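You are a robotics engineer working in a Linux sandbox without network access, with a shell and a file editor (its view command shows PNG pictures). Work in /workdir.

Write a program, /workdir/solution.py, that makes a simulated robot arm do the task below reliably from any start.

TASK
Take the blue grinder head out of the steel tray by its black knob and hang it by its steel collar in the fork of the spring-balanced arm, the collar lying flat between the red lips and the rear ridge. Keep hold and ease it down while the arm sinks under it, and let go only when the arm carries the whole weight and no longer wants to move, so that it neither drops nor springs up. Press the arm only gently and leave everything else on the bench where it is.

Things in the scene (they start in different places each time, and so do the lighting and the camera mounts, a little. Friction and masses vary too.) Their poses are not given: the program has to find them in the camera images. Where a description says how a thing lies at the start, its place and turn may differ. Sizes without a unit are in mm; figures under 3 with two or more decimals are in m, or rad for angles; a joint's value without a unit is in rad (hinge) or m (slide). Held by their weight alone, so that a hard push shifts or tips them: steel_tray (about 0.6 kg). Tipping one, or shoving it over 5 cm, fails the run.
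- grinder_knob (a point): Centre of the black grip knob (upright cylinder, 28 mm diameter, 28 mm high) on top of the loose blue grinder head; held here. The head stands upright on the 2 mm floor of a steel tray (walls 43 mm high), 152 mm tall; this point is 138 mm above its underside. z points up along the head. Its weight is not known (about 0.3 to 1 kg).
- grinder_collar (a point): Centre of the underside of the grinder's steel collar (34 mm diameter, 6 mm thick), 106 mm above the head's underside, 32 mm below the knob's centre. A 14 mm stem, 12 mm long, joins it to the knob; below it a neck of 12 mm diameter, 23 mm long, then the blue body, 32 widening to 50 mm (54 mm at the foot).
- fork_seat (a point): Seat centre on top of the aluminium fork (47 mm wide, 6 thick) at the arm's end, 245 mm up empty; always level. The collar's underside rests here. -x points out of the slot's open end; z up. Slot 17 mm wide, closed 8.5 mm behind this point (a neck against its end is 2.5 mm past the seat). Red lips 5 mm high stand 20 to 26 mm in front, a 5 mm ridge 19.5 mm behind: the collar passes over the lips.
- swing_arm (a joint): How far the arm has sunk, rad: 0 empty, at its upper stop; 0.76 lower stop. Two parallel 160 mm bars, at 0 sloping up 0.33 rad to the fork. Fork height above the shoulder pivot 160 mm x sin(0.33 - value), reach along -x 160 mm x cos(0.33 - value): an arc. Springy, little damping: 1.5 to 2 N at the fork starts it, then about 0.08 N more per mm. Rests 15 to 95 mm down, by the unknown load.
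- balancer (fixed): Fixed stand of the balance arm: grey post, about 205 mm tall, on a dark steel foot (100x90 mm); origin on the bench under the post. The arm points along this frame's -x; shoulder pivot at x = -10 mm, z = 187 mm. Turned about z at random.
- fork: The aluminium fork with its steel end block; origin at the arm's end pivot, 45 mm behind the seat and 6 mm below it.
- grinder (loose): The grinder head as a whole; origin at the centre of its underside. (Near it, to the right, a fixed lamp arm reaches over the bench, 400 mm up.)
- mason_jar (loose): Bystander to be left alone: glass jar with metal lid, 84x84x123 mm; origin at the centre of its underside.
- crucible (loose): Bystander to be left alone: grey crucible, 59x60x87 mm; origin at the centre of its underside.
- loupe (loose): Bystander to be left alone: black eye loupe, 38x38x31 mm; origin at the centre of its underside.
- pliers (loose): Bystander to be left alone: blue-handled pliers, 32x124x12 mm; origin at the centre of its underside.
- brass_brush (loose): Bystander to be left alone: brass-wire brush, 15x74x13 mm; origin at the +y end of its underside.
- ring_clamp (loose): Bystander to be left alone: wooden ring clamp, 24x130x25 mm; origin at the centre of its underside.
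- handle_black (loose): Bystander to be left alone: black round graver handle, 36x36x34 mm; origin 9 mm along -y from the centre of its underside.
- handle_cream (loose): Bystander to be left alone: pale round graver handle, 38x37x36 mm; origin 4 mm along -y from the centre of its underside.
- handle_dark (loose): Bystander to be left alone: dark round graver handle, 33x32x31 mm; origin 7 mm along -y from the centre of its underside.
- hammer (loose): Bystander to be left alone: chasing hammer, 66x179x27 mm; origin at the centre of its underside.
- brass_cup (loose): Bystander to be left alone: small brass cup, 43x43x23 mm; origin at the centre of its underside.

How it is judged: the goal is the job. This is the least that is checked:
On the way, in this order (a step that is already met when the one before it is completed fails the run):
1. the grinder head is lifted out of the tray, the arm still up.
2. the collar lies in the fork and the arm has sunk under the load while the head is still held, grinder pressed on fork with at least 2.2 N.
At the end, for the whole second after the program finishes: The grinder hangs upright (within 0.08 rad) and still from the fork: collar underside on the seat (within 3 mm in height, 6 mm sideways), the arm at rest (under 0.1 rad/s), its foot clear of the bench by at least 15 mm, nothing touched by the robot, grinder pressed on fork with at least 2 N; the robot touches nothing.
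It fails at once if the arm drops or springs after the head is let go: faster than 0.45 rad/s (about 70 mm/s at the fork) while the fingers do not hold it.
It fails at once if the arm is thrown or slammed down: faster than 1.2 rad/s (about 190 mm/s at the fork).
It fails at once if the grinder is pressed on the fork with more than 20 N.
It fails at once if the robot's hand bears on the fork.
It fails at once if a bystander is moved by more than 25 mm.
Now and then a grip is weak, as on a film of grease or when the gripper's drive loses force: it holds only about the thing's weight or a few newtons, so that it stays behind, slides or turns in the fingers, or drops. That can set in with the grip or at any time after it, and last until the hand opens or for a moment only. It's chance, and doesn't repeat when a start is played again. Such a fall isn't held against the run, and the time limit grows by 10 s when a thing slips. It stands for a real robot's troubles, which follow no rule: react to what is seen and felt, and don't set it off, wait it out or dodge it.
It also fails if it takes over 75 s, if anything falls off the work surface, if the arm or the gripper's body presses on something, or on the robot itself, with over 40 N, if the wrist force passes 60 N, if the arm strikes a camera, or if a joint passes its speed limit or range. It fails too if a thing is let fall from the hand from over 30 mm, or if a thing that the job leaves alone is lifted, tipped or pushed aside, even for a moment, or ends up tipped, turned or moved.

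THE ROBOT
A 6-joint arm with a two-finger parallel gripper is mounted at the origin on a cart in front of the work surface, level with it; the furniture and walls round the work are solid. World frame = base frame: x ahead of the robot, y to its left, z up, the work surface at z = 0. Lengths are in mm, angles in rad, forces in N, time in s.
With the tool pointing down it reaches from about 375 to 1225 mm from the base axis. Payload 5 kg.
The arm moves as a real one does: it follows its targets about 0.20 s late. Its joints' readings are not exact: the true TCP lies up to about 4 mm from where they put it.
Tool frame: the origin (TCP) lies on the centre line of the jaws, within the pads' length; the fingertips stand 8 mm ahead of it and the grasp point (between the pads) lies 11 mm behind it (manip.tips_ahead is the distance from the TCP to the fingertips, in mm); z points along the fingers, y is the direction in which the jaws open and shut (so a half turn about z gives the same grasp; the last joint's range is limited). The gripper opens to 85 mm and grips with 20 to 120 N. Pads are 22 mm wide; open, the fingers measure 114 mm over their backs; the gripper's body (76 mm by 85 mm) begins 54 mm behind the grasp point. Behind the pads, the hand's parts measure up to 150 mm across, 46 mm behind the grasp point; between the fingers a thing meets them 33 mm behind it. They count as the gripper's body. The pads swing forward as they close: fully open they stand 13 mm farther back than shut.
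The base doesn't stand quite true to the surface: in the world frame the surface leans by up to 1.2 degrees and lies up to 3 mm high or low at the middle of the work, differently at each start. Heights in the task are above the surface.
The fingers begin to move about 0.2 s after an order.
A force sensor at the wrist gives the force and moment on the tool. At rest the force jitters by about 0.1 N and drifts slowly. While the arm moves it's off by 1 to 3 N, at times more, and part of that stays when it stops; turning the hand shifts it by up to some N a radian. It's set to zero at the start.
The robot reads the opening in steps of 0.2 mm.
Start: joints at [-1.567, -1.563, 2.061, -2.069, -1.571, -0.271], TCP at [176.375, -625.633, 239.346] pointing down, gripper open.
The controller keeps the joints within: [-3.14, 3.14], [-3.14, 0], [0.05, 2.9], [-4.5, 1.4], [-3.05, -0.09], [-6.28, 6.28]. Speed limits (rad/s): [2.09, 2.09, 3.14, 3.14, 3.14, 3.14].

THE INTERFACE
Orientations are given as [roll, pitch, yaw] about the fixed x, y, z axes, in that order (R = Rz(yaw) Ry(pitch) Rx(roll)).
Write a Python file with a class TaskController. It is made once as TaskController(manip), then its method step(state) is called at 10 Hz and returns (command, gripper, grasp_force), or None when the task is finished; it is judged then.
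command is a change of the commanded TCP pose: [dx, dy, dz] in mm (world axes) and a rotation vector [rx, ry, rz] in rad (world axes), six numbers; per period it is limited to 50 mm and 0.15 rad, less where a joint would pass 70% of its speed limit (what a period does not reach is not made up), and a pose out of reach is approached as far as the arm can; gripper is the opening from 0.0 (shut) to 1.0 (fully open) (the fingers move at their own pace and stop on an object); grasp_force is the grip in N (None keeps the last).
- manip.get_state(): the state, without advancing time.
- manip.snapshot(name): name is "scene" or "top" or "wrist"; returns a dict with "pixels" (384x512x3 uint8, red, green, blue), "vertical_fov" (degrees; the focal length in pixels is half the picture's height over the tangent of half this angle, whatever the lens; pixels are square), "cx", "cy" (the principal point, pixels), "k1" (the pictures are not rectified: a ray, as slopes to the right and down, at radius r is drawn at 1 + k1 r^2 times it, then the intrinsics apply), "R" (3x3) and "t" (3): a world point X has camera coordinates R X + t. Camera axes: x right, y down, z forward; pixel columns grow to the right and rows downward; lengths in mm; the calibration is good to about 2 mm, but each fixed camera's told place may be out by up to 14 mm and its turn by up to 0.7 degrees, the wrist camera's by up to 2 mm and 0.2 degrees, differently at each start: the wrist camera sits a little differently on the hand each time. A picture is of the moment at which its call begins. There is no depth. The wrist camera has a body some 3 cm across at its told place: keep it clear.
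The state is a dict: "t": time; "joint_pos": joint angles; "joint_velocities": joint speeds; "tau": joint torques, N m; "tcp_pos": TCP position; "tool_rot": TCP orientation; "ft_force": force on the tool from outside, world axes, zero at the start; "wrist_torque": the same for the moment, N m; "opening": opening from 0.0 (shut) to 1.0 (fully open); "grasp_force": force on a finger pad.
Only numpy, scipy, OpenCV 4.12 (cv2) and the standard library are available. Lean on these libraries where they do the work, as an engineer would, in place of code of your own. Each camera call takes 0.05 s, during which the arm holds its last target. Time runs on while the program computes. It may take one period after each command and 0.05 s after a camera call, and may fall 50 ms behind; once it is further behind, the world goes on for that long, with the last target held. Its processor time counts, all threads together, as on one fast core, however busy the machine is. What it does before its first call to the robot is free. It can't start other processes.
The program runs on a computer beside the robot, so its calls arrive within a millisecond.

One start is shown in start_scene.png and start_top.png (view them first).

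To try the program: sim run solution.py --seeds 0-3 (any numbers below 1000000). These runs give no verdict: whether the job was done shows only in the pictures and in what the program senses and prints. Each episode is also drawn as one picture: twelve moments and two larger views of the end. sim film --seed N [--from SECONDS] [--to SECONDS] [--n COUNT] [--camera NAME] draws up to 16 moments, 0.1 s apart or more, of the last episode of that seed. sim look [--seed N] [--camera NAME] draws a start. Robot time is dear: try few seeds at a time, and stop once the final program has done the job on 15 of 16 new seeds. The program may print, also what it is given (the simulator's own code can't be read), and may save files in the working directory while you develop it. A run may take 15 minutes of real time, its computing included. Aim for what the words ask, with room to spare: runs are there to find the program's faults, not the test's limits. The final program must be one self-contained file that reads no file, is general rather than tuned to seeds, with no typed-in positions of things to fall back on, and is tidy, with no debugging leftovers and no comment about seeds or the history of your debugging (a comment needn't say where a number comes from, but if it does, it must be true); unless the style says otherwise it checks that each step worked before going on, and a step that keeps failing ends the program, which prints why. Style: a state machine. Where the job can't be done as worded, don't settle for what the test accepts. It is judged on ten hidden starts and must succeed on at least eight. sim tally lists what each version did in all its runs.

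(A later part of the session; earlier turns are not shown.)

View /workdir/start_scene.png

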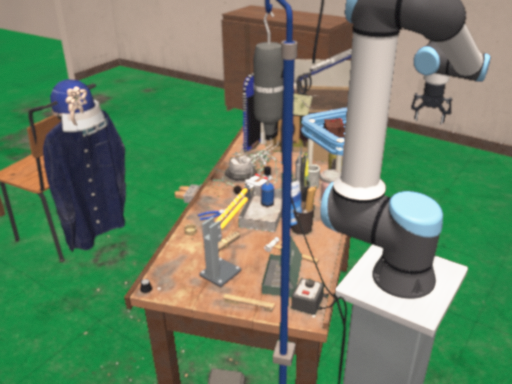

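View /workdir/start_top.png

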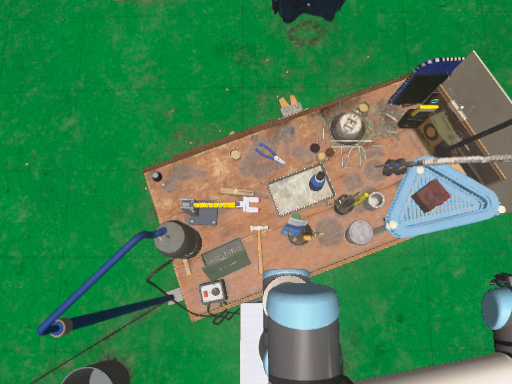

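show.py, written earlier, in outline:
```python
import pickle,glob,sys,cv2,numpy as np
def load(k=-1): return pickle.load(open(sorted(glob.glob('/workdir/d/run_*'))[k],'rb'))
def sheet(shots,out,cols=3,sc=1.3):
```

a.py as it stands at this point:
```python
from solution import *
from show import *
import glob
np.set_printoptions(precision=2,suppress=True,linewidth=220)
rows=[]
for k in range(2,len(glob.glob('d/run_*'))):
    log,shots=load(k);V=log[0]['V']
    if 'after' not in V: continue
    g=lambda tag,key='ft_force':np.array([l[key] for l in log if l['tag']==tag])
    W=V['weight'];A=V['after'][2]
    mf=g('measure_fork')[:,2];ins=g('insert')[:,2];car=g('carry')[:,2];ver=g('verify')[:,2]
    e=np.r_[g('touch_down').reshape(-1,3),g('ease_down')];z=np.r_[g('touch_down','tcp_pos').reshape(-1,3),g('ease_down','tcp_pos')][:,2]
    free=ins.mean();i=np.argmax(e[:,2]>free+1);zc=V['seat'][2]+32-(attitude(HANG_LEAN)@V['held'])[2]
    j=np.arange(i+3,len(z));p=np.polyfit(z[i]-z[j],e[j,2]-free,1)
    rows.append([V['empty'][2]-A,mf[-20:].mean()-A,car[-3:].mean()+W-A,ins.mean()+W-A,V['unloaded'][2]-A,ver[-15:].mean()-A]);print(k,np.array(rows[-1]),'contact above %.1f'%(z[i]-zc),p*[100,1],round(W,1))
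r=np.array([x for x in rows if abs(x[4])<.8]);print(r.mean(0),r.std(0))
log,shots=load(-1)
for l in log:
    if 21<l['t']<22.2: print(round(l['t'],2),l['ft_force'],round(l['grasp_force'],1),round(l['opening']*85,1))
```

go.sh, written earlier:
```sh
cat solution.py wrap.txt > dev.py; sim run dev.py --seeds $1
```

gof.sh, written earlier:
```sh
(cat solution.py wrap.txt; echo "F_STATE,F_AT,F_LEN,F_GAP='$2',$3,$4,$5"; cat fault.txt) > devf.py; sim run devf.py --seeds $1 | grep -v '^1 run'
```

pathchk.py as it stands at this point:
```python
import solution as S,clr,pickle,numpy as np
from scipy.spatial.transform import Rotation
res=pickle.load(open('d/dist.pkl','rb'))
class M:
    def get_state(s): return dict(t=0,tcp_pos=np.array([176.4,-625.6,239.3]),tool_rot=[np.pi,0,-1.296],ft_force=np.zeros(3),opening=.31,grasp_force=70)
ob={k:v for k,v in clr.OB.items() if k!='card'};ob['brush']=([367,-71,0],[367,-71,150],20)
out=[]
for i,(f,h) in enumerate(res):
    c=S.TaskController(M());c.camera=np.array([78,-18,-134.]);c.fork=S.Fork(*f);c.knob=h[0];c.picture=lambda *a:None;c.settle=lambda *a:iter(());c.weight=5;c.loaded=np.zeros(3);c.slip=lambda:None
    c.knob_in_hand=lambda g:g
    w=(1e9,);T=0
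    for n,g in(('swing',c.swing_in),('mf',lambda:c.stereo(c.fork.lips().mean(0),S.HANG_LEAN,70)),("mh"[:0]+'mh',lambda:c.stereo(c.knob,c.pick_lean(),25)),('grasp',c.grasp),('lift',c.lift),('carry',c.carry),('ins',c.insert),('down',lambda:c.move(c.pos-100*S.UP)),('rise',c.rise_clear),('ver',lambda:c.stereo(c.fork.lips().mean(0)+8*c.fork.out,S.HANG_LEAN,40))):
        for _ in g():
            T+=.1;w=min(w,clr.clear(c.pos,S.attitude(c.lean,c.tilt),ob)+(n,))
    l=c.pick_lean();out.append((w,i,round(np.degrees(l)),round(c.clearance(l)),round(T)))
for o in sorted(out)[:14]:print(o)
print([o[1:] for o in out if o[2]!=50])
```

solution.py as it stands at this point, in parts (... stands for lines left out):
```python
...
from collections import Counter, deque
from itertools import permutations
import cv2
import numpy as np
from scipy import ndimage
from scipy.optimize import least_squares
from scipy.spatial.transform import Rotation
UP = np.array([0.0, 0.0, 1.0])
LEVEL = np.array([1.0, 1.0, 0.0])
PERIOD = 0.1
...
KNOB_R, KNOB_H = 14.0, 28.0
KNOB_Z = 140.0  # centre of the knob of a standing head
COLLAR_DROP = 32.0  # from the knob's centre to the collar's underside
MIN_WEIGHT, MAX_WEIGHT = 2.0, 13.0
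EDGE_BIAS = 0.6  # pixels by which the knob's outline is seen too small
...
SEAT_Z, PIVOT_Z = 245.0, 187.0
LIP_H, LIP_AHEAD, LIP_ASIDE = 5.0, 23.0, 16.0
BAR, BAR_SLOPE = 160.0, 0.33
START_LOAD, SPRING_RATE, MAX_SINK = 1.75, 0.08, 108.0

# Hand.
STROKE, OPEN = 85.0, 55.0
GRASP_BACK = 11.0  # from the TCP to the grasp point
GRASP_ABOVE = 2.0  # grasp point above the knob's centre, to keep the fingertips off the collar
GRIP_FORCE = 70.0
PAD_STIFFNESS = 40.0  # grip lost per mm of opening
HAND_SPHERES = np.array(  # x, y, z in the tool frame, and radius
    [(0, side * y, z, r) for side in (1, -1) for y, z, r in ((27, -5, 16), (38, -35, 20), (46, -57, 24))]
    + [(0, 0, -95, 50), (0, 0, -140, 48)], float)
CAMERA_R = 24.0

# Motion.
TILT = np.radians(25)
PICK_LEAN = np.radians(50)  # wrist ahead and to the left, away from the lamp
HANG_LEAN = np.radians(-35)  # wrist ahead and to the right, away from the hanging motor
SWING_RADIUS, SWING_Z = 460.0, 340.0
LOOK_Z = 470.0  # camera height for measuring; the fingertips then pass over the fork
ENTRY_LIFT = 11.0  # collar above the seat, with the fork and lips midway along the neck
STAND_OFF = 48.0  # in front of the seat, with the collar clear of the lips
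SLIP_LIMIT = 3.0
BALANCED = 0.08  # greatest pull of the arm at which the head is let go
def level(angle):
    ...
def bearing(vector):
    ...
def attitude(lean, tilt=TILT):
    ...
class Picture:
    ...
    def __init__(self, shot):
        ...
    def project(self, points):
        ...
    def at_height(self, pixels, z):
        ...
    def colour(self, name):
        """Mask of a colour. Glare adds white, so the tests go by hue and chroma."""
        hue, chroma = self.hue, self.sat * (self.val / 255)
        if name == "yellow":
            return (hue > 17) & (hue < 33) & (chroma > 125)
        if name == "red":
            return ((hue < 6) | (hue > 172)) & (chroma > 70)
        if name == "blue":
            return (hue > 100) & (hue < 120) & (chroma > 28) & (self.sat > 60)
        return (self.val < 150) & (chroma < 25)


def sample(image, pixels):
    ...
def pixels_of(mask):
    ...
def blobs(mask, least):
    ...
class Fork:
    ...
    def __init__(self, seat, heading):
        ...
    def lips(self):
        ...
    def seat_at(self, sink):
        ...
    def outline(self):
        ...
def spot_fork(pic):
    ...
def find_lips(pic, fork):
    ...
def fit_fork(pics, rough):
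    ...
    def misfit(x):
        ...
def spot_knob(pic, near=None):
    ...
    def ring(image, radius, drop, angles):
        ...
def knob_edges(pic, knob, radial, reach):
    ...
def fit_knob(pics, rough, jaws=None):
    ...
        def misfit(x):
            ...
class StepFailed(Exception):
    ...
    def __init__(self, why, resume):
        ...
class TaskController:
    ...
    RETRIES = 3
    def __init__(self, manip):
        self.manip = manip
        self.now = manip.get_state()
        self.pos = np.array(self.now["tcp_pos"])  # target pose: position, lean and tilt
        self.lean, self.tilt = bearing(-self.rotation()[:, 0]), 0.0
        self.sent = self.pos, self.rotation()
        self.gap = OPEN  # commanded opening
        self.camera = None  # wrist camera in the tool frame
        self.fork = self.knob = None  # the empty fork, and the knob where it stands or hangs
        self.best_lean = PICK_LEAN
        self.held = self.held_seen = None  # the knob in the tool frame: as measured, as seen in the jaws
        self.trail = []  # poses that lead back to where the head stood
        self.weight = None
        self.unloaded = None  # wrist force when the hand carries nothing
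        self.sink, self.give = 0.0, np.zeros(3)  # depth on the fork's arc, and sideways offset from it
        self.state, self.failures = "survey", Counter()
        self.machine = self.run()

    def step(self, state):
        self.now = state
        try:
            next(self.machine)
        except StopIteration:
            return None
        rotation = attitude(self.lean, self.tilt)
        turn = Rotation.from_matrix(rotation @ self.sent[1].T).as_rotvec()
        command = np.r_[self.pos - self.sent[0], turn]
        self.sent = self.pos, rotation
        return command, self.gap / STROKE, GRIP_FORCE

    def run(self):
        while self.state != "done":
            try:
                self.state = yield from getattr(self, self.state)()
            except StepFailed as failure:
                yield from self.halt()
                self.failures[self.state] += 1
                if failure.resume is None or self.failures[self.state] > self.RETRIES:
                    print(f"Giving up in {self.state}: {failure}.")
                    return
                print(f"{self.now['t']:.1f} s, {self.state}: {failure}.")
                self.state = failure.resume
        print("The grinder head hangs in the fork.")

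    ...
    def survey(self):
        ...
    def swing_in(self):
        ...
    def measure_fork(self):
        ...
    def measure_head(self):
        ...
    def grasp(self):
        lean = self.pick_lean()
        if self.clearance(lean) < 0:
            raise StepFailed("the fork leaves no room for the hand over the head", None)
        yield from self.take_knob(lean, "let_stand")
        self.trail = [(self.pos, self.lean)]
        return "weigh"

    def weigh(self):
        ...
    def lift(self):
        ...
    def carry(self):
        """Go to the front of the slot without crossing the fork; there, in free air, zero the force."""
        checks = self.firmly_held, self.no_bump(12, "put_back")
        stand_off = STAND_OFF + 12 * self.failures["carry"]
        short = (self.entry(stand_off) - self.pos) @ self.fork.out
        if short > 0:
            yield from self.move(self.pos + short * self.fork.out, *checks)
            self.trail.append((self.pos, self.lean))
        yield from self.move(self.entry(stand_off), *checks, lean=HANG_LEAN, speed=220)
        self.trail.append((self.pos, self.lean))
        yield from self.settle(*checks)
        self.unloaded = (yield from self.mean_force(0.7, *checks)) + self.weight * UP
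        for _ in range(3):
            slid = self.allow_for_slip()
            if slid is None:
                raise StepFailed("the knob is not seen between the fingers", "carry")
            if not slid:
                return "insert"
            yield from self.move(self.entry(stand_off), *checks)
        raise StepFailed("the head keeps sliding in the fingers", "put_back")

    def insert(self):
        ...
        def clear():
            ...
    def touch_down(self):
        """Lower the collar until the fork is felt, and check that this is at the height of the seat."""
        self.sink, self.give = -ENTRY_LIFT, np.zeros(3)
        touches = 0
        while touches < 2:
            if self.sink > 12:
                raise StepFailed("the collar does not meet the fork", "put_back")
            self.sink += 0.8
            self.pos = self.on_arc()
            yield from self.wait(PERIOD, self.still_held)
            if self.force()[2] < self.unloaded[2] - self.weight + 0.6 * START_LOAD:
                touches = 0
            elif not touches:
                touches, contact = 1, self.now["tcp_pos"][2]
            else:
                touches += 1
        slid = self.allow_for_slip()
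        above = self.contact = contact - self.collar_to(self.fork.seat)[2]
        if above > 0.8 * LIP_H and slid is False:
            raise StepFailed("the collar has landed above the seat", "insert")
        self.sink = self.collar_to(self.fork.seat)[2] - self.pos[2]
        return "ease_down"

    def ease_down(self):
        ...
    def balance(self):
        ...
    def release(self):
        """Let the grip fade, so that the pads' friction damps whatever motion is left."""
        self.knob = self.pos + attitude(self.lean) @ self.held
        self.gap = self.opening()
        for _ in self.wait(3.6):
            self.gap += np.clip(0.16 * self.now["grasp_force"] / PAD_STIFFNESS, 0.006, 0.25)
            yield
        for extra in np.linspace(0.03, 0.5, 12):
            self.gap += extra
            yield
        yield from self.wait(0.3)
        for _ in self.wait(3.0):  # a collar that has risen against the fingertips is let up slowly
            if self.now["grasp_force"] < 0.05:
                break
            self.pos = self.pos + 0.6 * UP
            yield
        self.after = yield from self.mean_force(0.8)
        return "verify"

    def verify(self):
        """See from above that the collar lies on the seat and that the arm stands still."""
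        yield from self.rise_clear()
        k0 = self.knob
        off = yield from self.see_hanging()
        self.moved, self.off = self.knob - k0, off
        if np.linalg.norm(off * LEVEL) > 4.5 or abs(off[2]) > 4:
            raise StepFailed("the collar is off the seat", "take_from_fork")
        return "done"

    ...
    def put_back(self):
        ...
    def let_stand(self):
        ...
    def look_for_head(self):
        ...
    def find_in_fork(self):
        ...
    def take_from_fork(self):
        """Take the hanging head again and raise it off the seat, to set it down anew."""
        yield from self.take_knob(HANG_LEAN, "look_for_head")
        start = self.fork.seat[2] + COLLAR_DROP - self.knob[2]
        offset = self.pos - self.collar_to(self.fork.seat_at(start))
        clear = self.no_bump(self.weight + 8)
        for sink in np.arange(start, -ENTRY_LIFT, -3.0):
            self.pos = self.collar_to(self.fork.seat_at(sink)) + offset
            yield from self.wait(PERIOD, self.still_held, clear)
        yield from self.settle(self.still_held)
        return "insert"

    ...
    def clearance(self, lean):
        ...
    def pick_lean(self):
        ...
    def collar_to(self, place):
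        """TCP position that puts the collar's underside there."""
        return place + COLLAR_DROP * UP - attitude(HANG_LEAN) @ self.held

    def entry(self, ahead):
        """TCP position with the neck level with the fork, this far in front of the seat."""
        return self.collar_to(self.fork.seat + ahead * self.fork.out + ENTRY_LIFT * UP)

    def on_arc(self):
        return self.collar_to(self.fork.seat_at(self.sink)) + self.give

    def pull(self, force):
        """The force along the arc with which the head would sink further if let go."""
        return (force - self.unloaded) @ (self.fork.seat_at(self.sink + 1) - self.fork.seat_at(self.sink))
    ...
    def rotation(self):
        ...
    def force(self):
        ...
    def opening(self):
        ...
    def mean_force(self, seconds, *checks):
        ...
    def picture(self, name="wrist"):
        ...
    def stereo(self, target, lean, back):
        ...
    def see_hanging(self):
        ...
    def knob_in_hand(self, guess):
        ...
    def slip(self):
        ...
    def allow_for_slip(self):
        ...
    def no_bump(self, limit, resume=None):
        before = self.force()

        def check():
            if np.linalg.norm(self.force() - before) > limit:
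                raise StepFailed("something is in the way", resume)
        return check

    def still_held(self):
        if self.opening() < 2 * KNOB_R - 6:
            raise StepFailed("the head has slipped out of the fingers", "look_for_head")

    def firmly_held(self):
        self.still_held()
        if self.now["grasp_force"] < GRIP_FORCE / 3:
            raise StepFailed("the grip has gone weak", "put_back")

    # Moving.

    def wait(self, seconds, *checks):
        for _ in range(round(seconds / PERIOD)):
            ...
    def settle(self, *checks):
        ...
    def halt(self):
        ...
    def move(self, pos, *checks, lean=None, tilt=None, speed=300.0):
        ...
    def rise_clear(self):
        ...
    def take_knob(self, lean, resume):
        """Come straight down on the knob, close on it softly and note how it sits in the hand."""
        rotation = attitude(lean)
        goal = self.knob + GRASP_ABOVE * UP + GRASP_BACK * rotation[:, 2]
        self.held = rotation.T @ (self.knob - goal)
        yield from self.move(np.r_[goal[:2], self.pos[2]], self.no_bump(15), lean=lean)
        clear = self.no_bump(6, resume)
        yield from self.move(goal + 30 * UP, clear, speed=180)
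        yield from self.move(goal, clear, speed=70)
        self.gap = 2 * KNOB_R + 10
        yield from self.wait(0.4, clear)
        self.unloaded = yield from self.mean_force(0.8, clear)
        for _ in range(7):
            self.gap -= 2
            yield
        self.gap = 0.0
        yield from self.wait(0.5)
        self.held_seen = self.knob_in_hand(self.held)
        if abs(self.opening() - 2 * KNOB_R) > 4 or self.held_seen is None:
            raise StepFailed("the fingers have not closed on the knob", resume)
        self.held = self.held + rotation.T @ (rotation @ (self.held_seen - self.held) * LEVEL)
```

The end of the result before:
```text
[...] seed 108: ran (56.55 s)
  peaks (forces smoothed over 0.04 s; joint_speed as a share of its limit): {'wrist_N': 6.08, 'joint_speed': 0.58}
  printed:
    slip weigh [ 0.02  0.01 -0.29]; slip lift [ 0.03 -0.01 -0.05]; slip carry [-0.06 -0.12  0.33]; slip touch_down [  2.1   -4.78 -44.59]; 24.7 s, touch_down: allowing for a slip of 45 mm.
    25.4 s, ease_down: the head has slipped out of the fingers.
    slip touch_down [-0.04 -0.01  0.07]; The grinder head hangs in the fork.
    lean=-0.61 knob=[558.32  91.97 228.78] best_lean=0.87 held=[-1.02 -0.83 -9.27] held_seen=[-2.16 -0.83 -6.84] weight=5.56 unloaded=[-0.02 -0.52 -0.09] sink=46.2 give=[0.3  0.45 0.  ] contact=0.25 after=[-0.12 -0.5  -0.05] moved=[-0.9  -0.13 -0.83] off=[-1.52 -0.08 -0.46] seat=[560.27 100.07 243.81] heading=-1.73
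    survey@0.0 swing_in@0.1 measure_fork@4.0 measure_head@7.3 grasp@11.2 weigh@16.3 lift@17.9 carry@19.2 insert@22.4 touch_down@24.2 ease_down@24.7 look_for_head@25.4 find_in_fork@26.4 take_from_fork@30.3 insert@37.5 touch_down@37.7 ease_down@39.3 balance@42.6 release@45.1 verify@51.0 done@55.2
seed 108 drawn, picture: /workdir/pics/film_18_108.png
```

```bash
cd /workdir; python3 regress.py | grep -v 'top_210\|top_268' | head -12; python3 - <<'E'
import cv2,numpy as np
cv2.imwrite('/workdir/m1.png',np.vstack([np.hstack([cv2.resize(cv2.imread(f'/workdir/looks/top_{s}.png')[110:290,150:400],None,fx=3.5,fy=3.5,interpolation=cv2.INTER_CUBIC) for s in r]) for r in((210,268),(219,220))]))
E
cp m1.png m3.png; python3 show.py
```

View /workdir/m3.png

View /workdir/m2.png

```text
looks/top_219.png 4 [488.62 187.15 245.  ] [ 586.84 -584.64  140.  ] [488.62 187.15 245.  ] [570.     0.55 140.  ]
looks/top_220.png 4 [460.73 181.53 245.  ] None [460.7  181.54 245.  ] [569.06 -75.42 140.  ]
looks/top_276.png 0 [593.37  83.33 245.  ] [ 427.4  -135.13  140.  ] [593.37  83.33 245.  ] [ 427.4  -135.13  140.  ]
looks/top_276.png 1 [594.03  84.76 245.  ] [ 427.4  -135.13  140.  ] [593.37  83.33 245.  ] [ 427.4  -135.13  140.  ]
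looks/top_276.png 2 [593.39  84.07 245.  ] [ 427.4  -135.13  140.  ] [593.37  83.33 245.  ] [ 427.4  -135.13  140.  ]
looks/top_276.png 3 [594.03  84.76 245.  ] [ 427.4  -135.13  140.  ] [593.37  83.33 245.  ] [ 427.4  -135.13  140.  ]
looks/top_276.png 4 [594.02  84.79 245.  ] [ 427.4  -135.13  140.  ] [593.37  83.33 245.  ] [ 427.4  -135.13  140.  ]
looks/top_276.png 5 [594.02  84.76 245.  ] [ 427.4  -135.13  140.  ] [593.37  83.33 245.  ] [ 427.4  -135.13  140.  ]
top bad 20

2 0.4/0.5/0.5 0.7/0.8/0.2 0.2/-0.2/0.8 0.4/0.6/0.3 0.7/1.1/0.2 0.8/0.7/0.5 0.05
3 0.2/-2.7/-0.8 0.5/-2.5/-1.4 -0.3/-3.7/-0.2 0.5/-2.5/-1.2 -0.0/-2.9/-0.4 0.6/-2.7/-1.1 0.03
```

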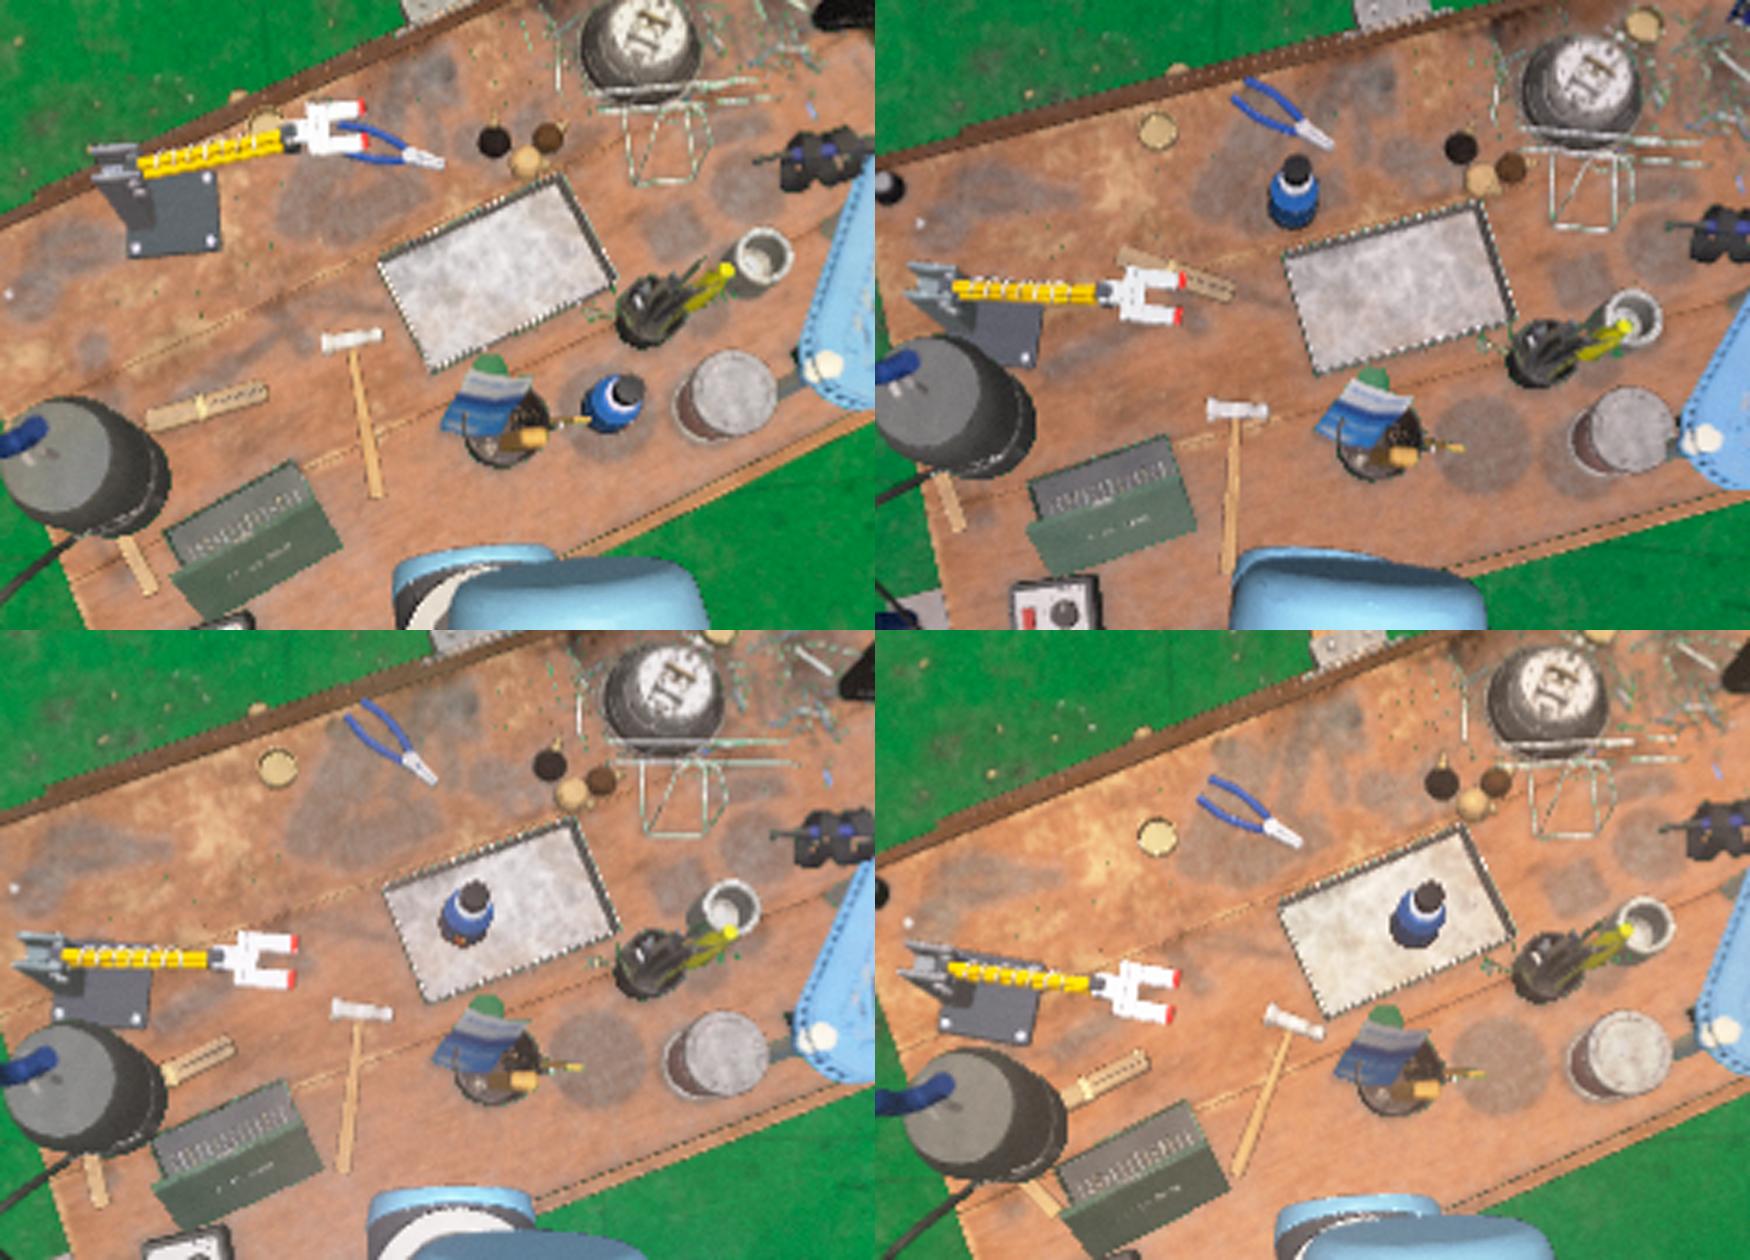

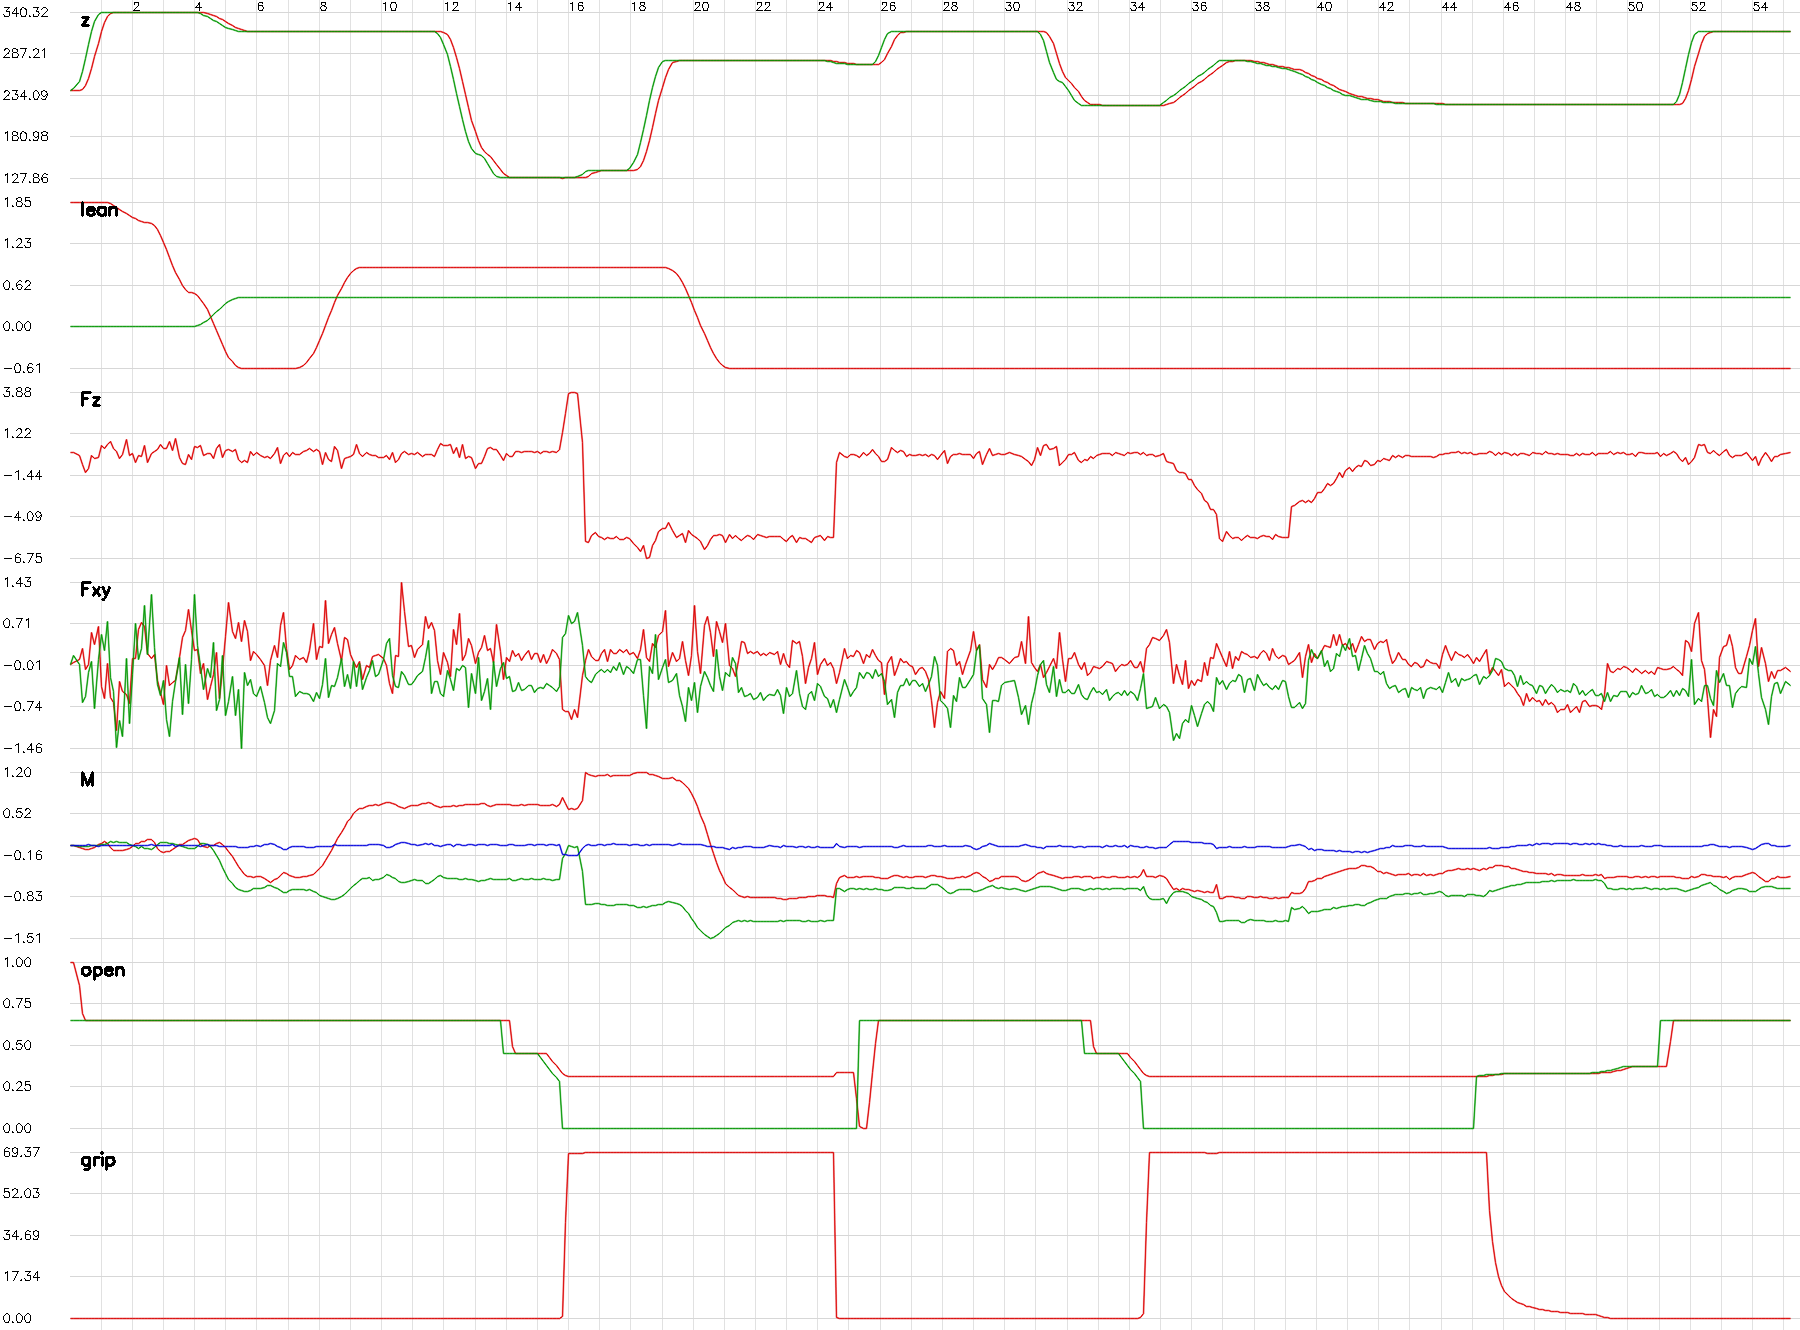

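```bash
cd /workdir; sed -i 's/return (self.val < 150) & (chroma < 25)/return (self.val < 150) \& (chroma < 40) \& ~self.colour("blue")/' solution.py; python3 regress.py | grep -v 'top_210\|top_268\|top_276' | head -8
python3 - <<'E'
import pickle,numpy as np
r=pickle.load(open('/workdir/d/dist.pkl','rb'))[:60];A=np.array
r+=[((A([660,110,245.]),-1.4),(A([425,-150,140.]),)),((A([520,180,245.]),-1.6),(A([660,50,140.]),)),((A([440,110,245.]),-1.8),(A([425,-150,140.]),)),((A([640,30,245.]),-1.5),(A([425,-150,140.]),))]
pickle.dump(r,open('/workdir/d/dist.pkl','wb'))
s=open('/workdir/pathchk.py').read().replace("('carry',c.carry)","('carry',c.carry)").replace("c.slip=lambda:None","c.slip=lambda:np.zeros(3)")
open('/workdir/pathchk.py','w').write(s)
E
python3 pathchk.py | head -8;  bash go.sh 210 | grep -v '^1 run'; bash gof.sh 109 lift 4 12 28.3; bash gof.sh 110 carry 10 12 28.3
```

```text
top bad 18

2 0.4/0.5/0.5 0.7/0.8/0.2 0.2/-0.2/0.8 0.4/0.6/0.3 0.7/1.1/0.2 0.8/0.7/0.5 0.06
3 0.2/-2.7/-0.8 0.5/-2.5/-1.4 -0.3/-3.7/-0.2 0.5/-2.5/-1.2 -0.0/-2.9/-0.4 0.6/-2.7/-1.1 0.05
4 -0.2/1.3/0.1 0.1/1.5/0.0 -0.2/1.2/-0.3 0.1/1.5/0.1 -0.0/1.6/-0.4 0.2/1.4/0.2 0.05
5 0.1/-0.3/-1.0 0.6/0.2/-1.3 0.1/-0.5/-0.4 0.3/-0.1/-1.1 0.4/0.3/-0.0 0.6/-0.0/-1.2 0.04
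6 0.7/2.2/-0.1 1.1/2.5/-0.6 0.5/1.9/0.0 0.9/2.2/-0.3 0.7/2.0/-0.2 0.9/2.0/-0.4 0.04
7 0.1/1.4/-0.3 0.6/1.9/-0.3 0.1/1.4/0.1 0.4/1.6/-0.2 0.2/1.8/-0.1 0.6/1.6/-0.9 0.05
((23, 'w1', 'note', 'grasp'), 5, -20, 20, 21)
((26, 'w2', 'motor', 'down'), 16, 50, 162, 24)
((27, 'w2', 'motor', 'mf'), 61, 50, 87, 24)
((28, 'w2', 'motor', 'down'), 23, 50, 235, 24)
((31, 'w2', 'motor', 'mf'), 22, 50, 86, 24)
((34, 'w2', 'motor', 'down'), 28, 50, 202, 24)
((37, 'w1', 'note', 'grasp'), 6, 10, 21, 22)
((37, 'w1', 'note', 'grasp'), 39, -25, 21, 21)
seed 210: ran (56.5 s)
  peaks (forces smoothed over 0.04 s; joint_speed as a share of its limit): {'wrist_N': 8.83, 'joint_speed': 0.54}
  printed:
    slip weigh [ 0.09  0.07 -9.26]; 18.1 s, weigh: the head has not come up firmly with the hand.
    slip put_back [ 0.09  0.12 -9.44]; slip weigh [-0.01  0.06 -0.25]; slip lift [-0.13  0.1   0.37]; slip carry [-0.04 -0.07  0.1 ]; slip touch_down [ 0.08  0.01 -0.45]; The grinder head hangs in the fork.
    lean=-0.61 knob=[652.66  79.36 193.91] best_lean=0.87 held=[-1.12  0.18 -9.31] held_seen=[-2.83  0.18 -5.64] weight=8.09 unloaded=[-0.29 -0.4   0.3 ] sink=78.01 give=[-0.69  0.54  0.  ] contact=1.65 after=[-0.27 -0.31  0.17] moved=[-0.79  0.06 -1.  ] off=[-1.21  1.24 -1.22] seat=[654.13  85.23 240.93] heading=-1.57
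    survey@0.0 swing_in@0.1 measure_fork@3.9 measure_head@7.2 grasp@11.1 weigh@16.3 put_back@18.1 let_stand@18.4 measure_head@20.4 grasp@22.8 weigh@27.9 lift@29.6 carry@30.8 insert@34.4 touch_down@36.1 ease_down@37.5 balance@42.4 release@44.8 verify@50.7 done@55.1
seed 210 drawn, picture: /workdir/pics/film_19_210.png
seed 109: ran (65.25 s)
  peaks (forces smoothed over 0.04 s; joint_speed as a share of its limit): {'wrist_N': 5.72, 'joint_speed': 0.58}
  printed:
    slip weigh [ 0.02  0.09 -9.93]; 18.0 s, weigh: the head has not come up firmly with the hand.
    slip put_back [  0.01   0.1  -10.  ]; slip weigh [-0.01  0.01 -0.08]; 30.1 s, lift: the grip has gone weak.
    slip put_back [  0.24  -0.95 -42.11]; slip weigh [ 0.01 -0.01 -0.02]; slip lift [ 0.07  0.11 -0.56]; slip carry [ 0.11 -0.1  -0.61]; slip touch_down [ 0.16 -0.06 -0.57]; The grinder head hangs in the fork.
    lean=-0.61 knob=[504.55  63.98 237.86] best_lean=0.87 held=[-0.97  1.07 -9.25] held_seen=[-2.61  1.07 -5.73] weight=5.13 unloaded=[ 0.61 -0.13  0.28] sink=39.89 give=[-0.2  0.2  0. ] contact=1.85 after=[0.48 0.05 0.17] moved=[-0.4   0.4  -0.53] off=[-0.93  1.18 -0.44] seat=[507.6   71.19 246.28] heading=-1.88
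    survey@0.0 swing_in@0.1 measure_fork@4.0 measure_head@7.3 grasp@11.2 weigh@16.2 put_back@18.0 let_stand@18.4 measure_head@20.2 grasp@22.7 weigh@27.8 lift@29.4 put_back@30.1 let_stand@30.9 measure_head@32.6 grasp@35.0 weigh@40.1 lift@41.8 carry@42.9 insert@46.1 touch_down@47.9 ease_down@49.3 balance@52.9 release@54.0 verify@59.9 done@63.9
seed 109 drawn, picture: /workdir/pics/film_20_109.png
seed 110: ran (33.35 s)
  peaks (forces smoothed over 0.04 s; joint_speed as a share of its limit): {'wrist_N': 6.82, 'joint_speed': 0.58}
  printed:
    slip weigh [ 0.02 -0.03  0.07]; slip lift [0.02 0.   0.16]; 20.8 s, carry: the grip has gone weak.
    21.4 s, put_back: the head has slipped out of the fingers.
    24.9 s, measure_head: no upright grinder head is seen.
    27.2 s, measure_head: no upright grinder head is seen.
    29.6 s, measure_head: no upright grinder head is seen.
    Giving up in measure_head: no upright grinder head is seen.
    lean=0.17 knob=[558.96  35.34 140.  ] best_lean=0.22 held=[-1.27 -0.62 -9.39] held_seen=[-2.18 -0.62 -7.44] weight=5.31 unloaded=[-0.48 -0.09  0.26] sink=0.0 give=[0. 0. 0.] seat=[572.65 176.36 244.28] heading=-1.43
    survey@0.0 swing_in@0.1 measure_fork@4.2 measure_head@7.5 grasp@11.3 weigh@16.5 lift@18.1 carry@19.4 put_back@20.8 look_for_head@21.4 measure_head@22.4
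seed 110 drawn, picture: /workdir/pics/film_21_110.png
```

```bash
cd /workdir; cat > a.py <<'E'
from show import *
np.set_printoptions(precision=2,suppress=True,linewidth=220)
for k in(-3,-2):
    log,shots=load(k)
    for l in log:
        if 15.6<l['t']<17.6: print(round(l['t'],2),l['tcp_pos'][2].round(1),l['ft_force'],round(l['grasp_force'],1),round(l['opening']*85,1))
    print()
log,shots=load(-1);sheet(shots[-6:],'m1.png')
E
python3 a.py; sim film --seed 110 --from 20.4 --to 22.5 --n 12 --camera wrist
```

View /workdir/m1.png

```text
15.7 131.6 [-0.17 -0.25  0.19] 0.0 30.0
15.8 131.6 [ 0.78 -0.95 -0.05] 0.6 28.0
15.9 131.8 [ 0.88 -0.4   2.39] 37.9 26.7
16.0 131.9 [0.81 0.56 4.37] 68.6 26.1
16.1 131.8 [ 0.73 -0.61  1.63] 40.1 26.7
16.2 131.7 [ 1.02 -0.82  1.18] 30.2 26.9
16.3 131.7 [ 0.99 -0.74  1.24] 29.9 26.9
16.45 131.8 [ 0.87 -0.88 -0.6 ] 29.8 26.9
16.55 132.3 [ 0.74 -1.16 -2.67] 29.4 26.9
16.65 134.3 [ 0.27 -1.24 -2.3 ] 28.2 26.9
16.75 137.1 [ 0.44 -1.28 -2.02] 26.1 26.9
16.85 139.5 [ 0.2  -1.18 -1.64] 24.2 26.9
16.95 140.7 [ 0.48 -1.29 -1.95] 26.3 26.9
17.05 141.2 [ 0.47 -1.25 -2.35] 29.5 26.7
17.15 141.4 [ 0.62 -1.23 -2.4 ] 29.5 26.7
17.25 141.4 [ 0.56 -1.06 -2.36] 29.6 26.7
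17.35 141.5 [ 0.44 -1.23 -2.57] 29.5 26.7
17.45 141.5 [ 0.53 -1.1  -2.37] 29.5 26.7
17.55 141.5 [ 0.51 -1.26 -2.53] 29.5 26.7

15.7 136.9 [ 1.23 -0.79  0.7 ] 2.1 28.0
15.8 136.9 [-0.39  1.11  2.82] 38.5 26.9
15.9 137.0 [-0.25  1.43  4.28] 68.8 26.1
16.0 136.9 [ 0.28  0.03 -0.21] 22.2 27.3
16.1 136.8 [0.29 0.18 0.61] 10.7 27.5
16.2 136.8 [0.32 0.09 0.75] 10.5 27.5
16.35 136.9 [ 0.55 -0.06 -1.12] 10.5 27.5
16.45 137.5 [ 0.26  0.01 -1.36] 10.5 27.5
16.55 139.5 [ 0.19 -0.07 -1.11] 10.1 27.5
16.65 142.3 [-0.04 -0.02 -0.57] 9.2 27.5
16.75 144.7 [ 0.12  0.12 -0.48] 8.4 27.5
16.85 145.9 [-0.14  0.24 -0.72] 9.1 27.5
16.95 146.4 [ 0.13  0.16 -0.91] 10.5 27.5
17.05 146.6 [-0.    0.09 -0.83] 10.5 27.5
17.15 146.7 [ 0.09  0.14 -0.85] 10.5 27.5
17.25 146.7 [ 0.07  0.16 -0.9 ] 10.5 27.5
17.35 146.7 [ 0.08  0.08 -0.9 ] 10.5 27.5
17.45 146.7 [ 0.05  0.18 -0.78] 10.5 27.5
17.55 146.7 [ 0.06  0.2  -0.81] 10.5 27.5

picture: /workdir/pics/part_0_110.png
```

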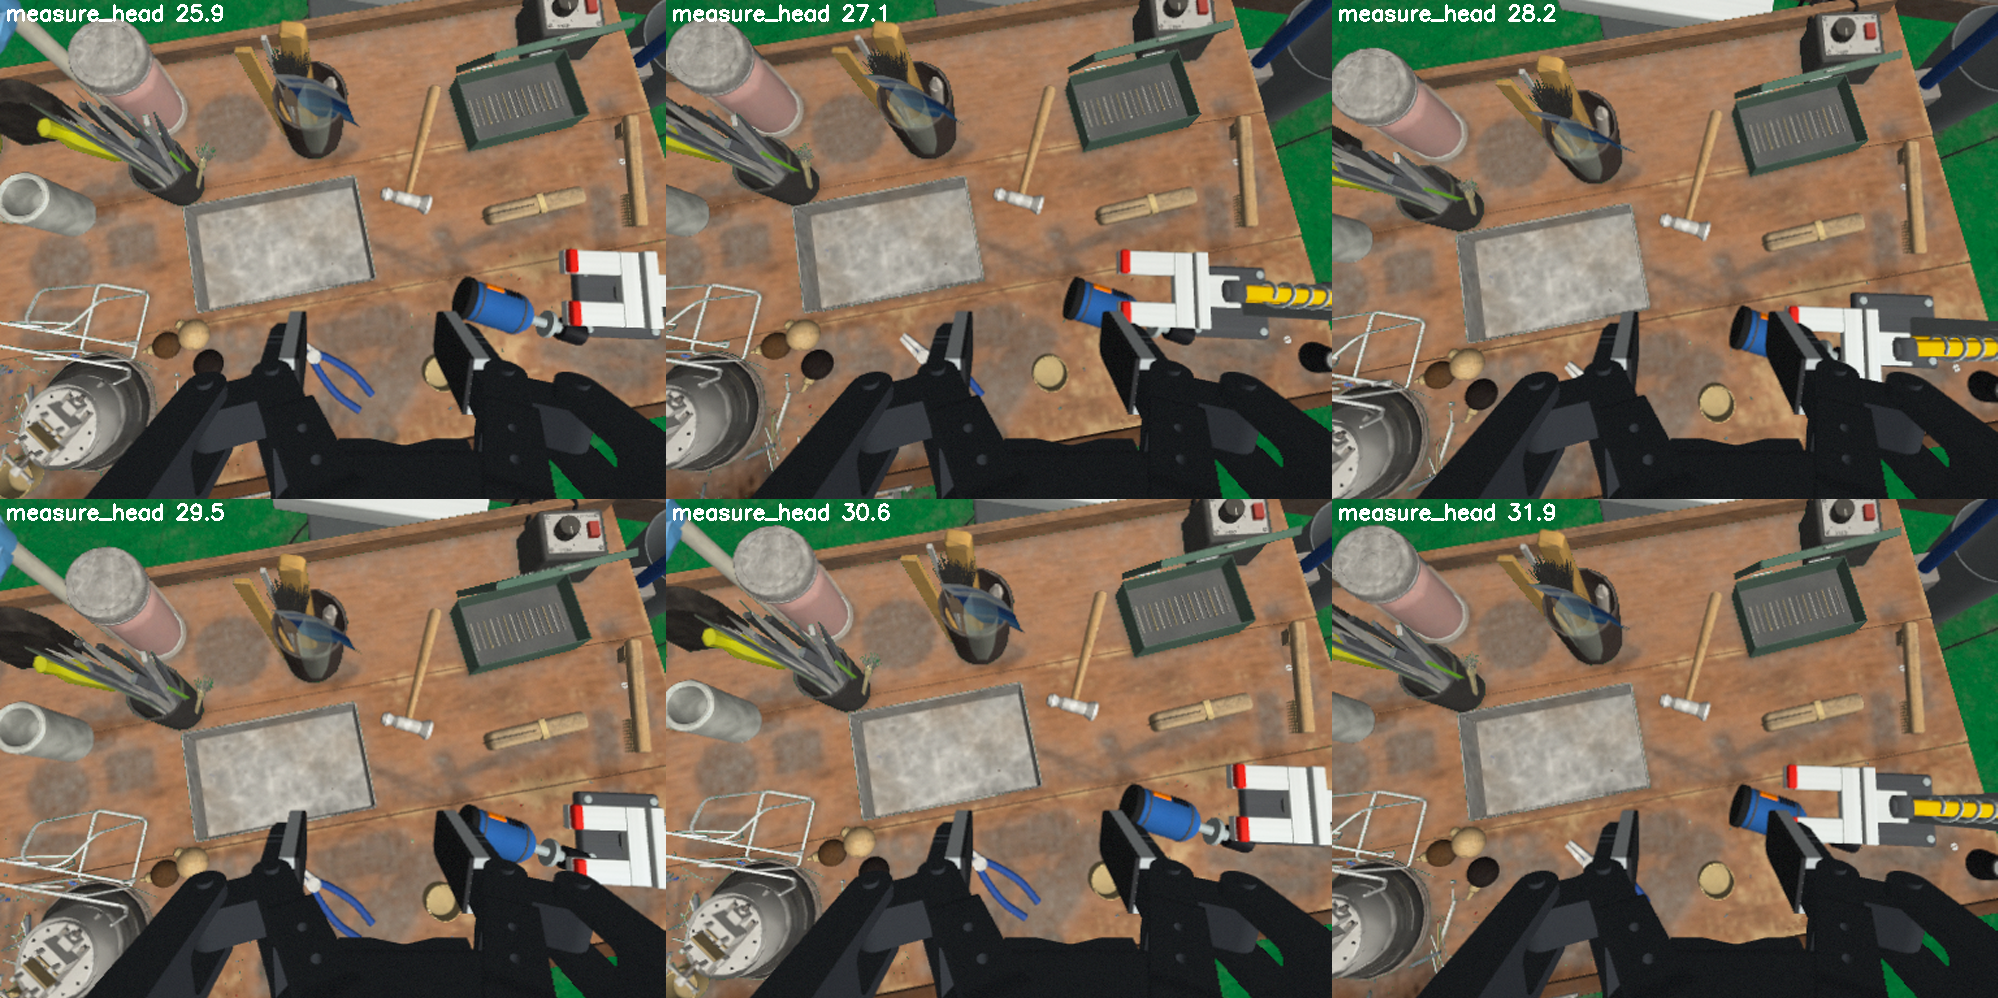

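```bash
cd /workdir; python3 - <<'E'
s=open('solution.py').read()
def rep(a,b):
    global s
    assert s.count(a)==1,(s.count(a),a);s=s.replace(a,b)
rep("GRIP_FORCE = 70.0\n","GRIP_FORCE, MAX_GRIP_FORCE = 70.0, 120.0\n")
rep("        self.gap = OPEN  # commanded opening\n","        self.gap, self.grip = OPEN, GRIP_FORCE  # commanded opening and grip force\n")
rep("self.gap / STROKE, GRIP_FORCE","self.gap / STROKE, self.grip")
rep('''    def still_held(self):
        if self.opening() < 2 * KNOB_R - 6:
            raise StepFailed("the head has slipped out of the fingers", "look_for_head")

    def firmly_held(self):
        self.still_held()
        if self.now["grasp_force"] < GRIP_FORCE / 3:
''','''    def weak_grip(self):
        return self.now["grasp_force"] < 0.75 * GRIP_FORCE

    def still_held(self):
        """The knob must be between the fingers; if the grip weakens, squeeze harder."""
        if self.opening() < 2 * KNOB_R - 7:
            raise StepFailed("the head has slipped out of the fingers", "look_for_head")
        if self.weak_grip():
            self.grip = MAX_GRIP_FORCE

    def firmly_held(self):
        self.still_held()
        if self.weak_grip():
''')
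rep("        self.gap = 2 * KNOB_R + 10\n","        self.gap, self.grip = 2 * KNOB_R + 10, GRIP_FORCE\n")
rep("        self.after = yield from self.mean_force(0.8)\n","")
rep('''        k0 = self.knob
        off = yield from self.see_hanging()
        self.moved, self.off = self.knob - k0, off
        if np.linalg.norm(off * LEVEL) > 4.5 or abs(off[2]) > 4:
            raise StepFailed("the collar is off the seat", "take_from_fork")
''','''        let_go_at = self.knob[2]
        off = yield from self.see_hanging()
        if np.linalg.norm(off * LEVEL) > 4.5 or abs(off[2]) > 4:
            raise StepFailed("the collar is off the seat", "take_from_fork")
        print(f"The head ({self.weight:.1f} N) hangs {self.fork.seat[2] + COLLAR_DROP - self.knob[2]:.0f} mm down, "
              f"{np.linalg.norm(off):.1f} mm from the seat and {self.knob[2] - let_go_at:+.1f} mm from where it was let go.")
''')
rep('''        print("The grinder head hangs in the fork.")\n''','')
rep('''        above = self.contact = contact - self.collar_to(self.fork.seat)[2]
        if above > 0.8 * LIP_H and slid is False:
            raise StepFailed("the collar has landed above the seat", "insert")
        self.sink = self.collar_to(self.fork.seat)[2] - self.pos[2]
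''','''        seated = self.collar_to(self.fork.seat)[2]
        if contact > seated + 0.85 * LIP_H and slid is False:
            raise StepFailed("the collar has landed above the seat", "insert")
        self.sink = seated - self.pos[2]
''')
rep('''        touches = 0
        while touches < 2:
''','''        touching = []  # TCP heights since the fork was first felt
        while len(touching) < 2:
''')
rep('''            if self.force()[2] < self.unloaded[2] - self.weight + 0.6 * START_LOAD:
                touches = 0
            elif not touches:
                touches, contact = 1, self.now["tcp_pos"][2]
            else:
                touches += 1
''','''            on_fork = self.weight + (self.force() - self.unloaded)[2]
            touching = touching + [self.now["tcp_pos"][2]] if on_fork > 0.6 * START_LOAD else []
''')
rep("if contact > seated","if touching[0] > seated")
rep('''        self.knob = self.pos + attitude(self.lean) @ self.held
        self.gap = self.opening()
''','''        self.allow_for_slip()
        self.knob = self.pos + attitude(self.lean) @ self.held
        self.gap = self.opening()
''')
rep("if self.clearance(lean) < 0:","if self.clearance(lean) < 3:")
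rep('''        print(f"The head ({self.weight:.1f} N) hangs {self.fork.seat[2] + COLLAR_DROP - self.knob[2]:.0f} mm down, "
              f"{np.linalg.norm(off):.1f} mm from the seat and {self.knob[2] - let_go_at:+.1f} mm from where it was let go.")
''','''        print(f"The head ({self.weight:.1f} N) hangs {self.hanging_sink():.0f} mm down, "
              f"{np.linalg.norm(off):.1f} mm from the seat's centre; "
              f"it moved {self.knob[2] - let_go_at:+.1f} mm in height when let go.")
''')
rep("        start = self.fork.seat[2] + COLLAR_DROP - self.knob[2]\n","        start = self.hanging_sink()\n")
rep('''    def on_arc(self):''','''    def hanging_sink(self):
        return self.fork.seat[2] + COLLAR_DROP - self.knob[2]

    def on_arc(self):''')
open('solution.py','w').write(s)
E
awk 'length>118' solution.py; wc -l solution.py; sim run solution.py --seeds 1000-1007
```

```text
759 solution.py
seed 1000: ran (39.6 s)
  peaks (forces smoothed over 0.04 s; joint_speed as a share of its limit): {'wrist_N': 5.36, 'joint_speed': 0.56}
  printed:
    The head (3.7 N) hangs 22 mm down, 1.3 mm from the seat's centre; it moved -0.6 mm in height when let go.
seed 1001: ran (40.8 s)
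  peaks (forces smoothed over 0.04 s; joint_speed as a share of its limit): {'wrist_N': 6.3, 'joint_speed': 0.59}
  printed:
    The head (5.6 N) hangs 48 mm down, 0.7 mm from the seat's centre; it moved -1.8 mm in height when let go.
seed 1002: ran (42.6 s)
  peaks (forces smoothed over 0.04 s; joint_speed as a share of its limit): {'wrist_N': 7.94, 'joint_speed': 0.56}
  printed:
    The head (7.3 N) hangs 68 mm down, 1.1 mm from the seat's centre; it moved +1.8 mm in height when let go.
seed 1003: ran (39.0 s)
  peaks (forces smoothed over 0.04 s; joint_speed as a share of its limit): {'wrist_N': 5.2, 'joint_speed': 0.55}
  printed:
    The head (4.6 N) hangs 34 mm down, 1.0 mm from the seat's centre; it moved +1.2 mm in height when let go.
seed 1004: ran (42.7 s)
  peaks (forces smoothed over 0.04 s; joint_speed as a share of its limit): {'wrist_N': 6.03, 'joint_speed': 0.56}
  printed:
    The head (5.5 N) hangs 46 mm down, 1.5 mm from the seat's centre; it moved +1.9 mm in height when let go.
seed 1005: ran (42.7 s)
  peaks (forces smoothed over 0.04 s; joint_speed as a share of its limit): {'wrist_N': 7.38, 'joint_speed': 0.57}
  printed:
    The head (6.7 N) hangs 61 mm down, 0.6 mm from the seat's centre; it moved +0.2 mm in height when let go.
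seed 1006: ran (42.6 s)
  peaks (forces smoothed over 0.04 s; joint_speed as a share of its limit): {'wrist_N': 6.45, 'joint_speed': 0.56}
  printed:
    The head (5.7 N) hangs 51 mm down, 1.4 mm from the seat's centre; it moved +0.2 mm in height when let go.
seed 1007: ran (40.1 s)
  peaks (forces smoothed over 0.04 s; joint_speed as a share of its limit): {'wrist_N': 4.81, 'joint_speed': 0.58}
  printed:
    The head (4.2 N) hangs 25 mm down, 1.4 mm from the seat's centre; it moved +3.6 mm in height when let go.
seed 1000 drawn, picture: /workdir/pics/film_29_1000.png
seed 1001 drawn, picture: /workdir/pics/film_29_1001.png
seed 1002 drawn, picture: /workdir/pics/film_29_1002.png
seed 1003 drawn, picture: /workdir/pics/film_29_1003.png
seed 1004 drawn, picture: /workdir/pics/film_29_1004.png
seed 1005 drawn, picture: /workdir/pics/film_29_1005.png
seed 1006 drawn, picture: /workdir/pics/film_29_1006.png
seed 1007 drawn, picture: /workdir/pics/film_29_1007.png
8 run
```

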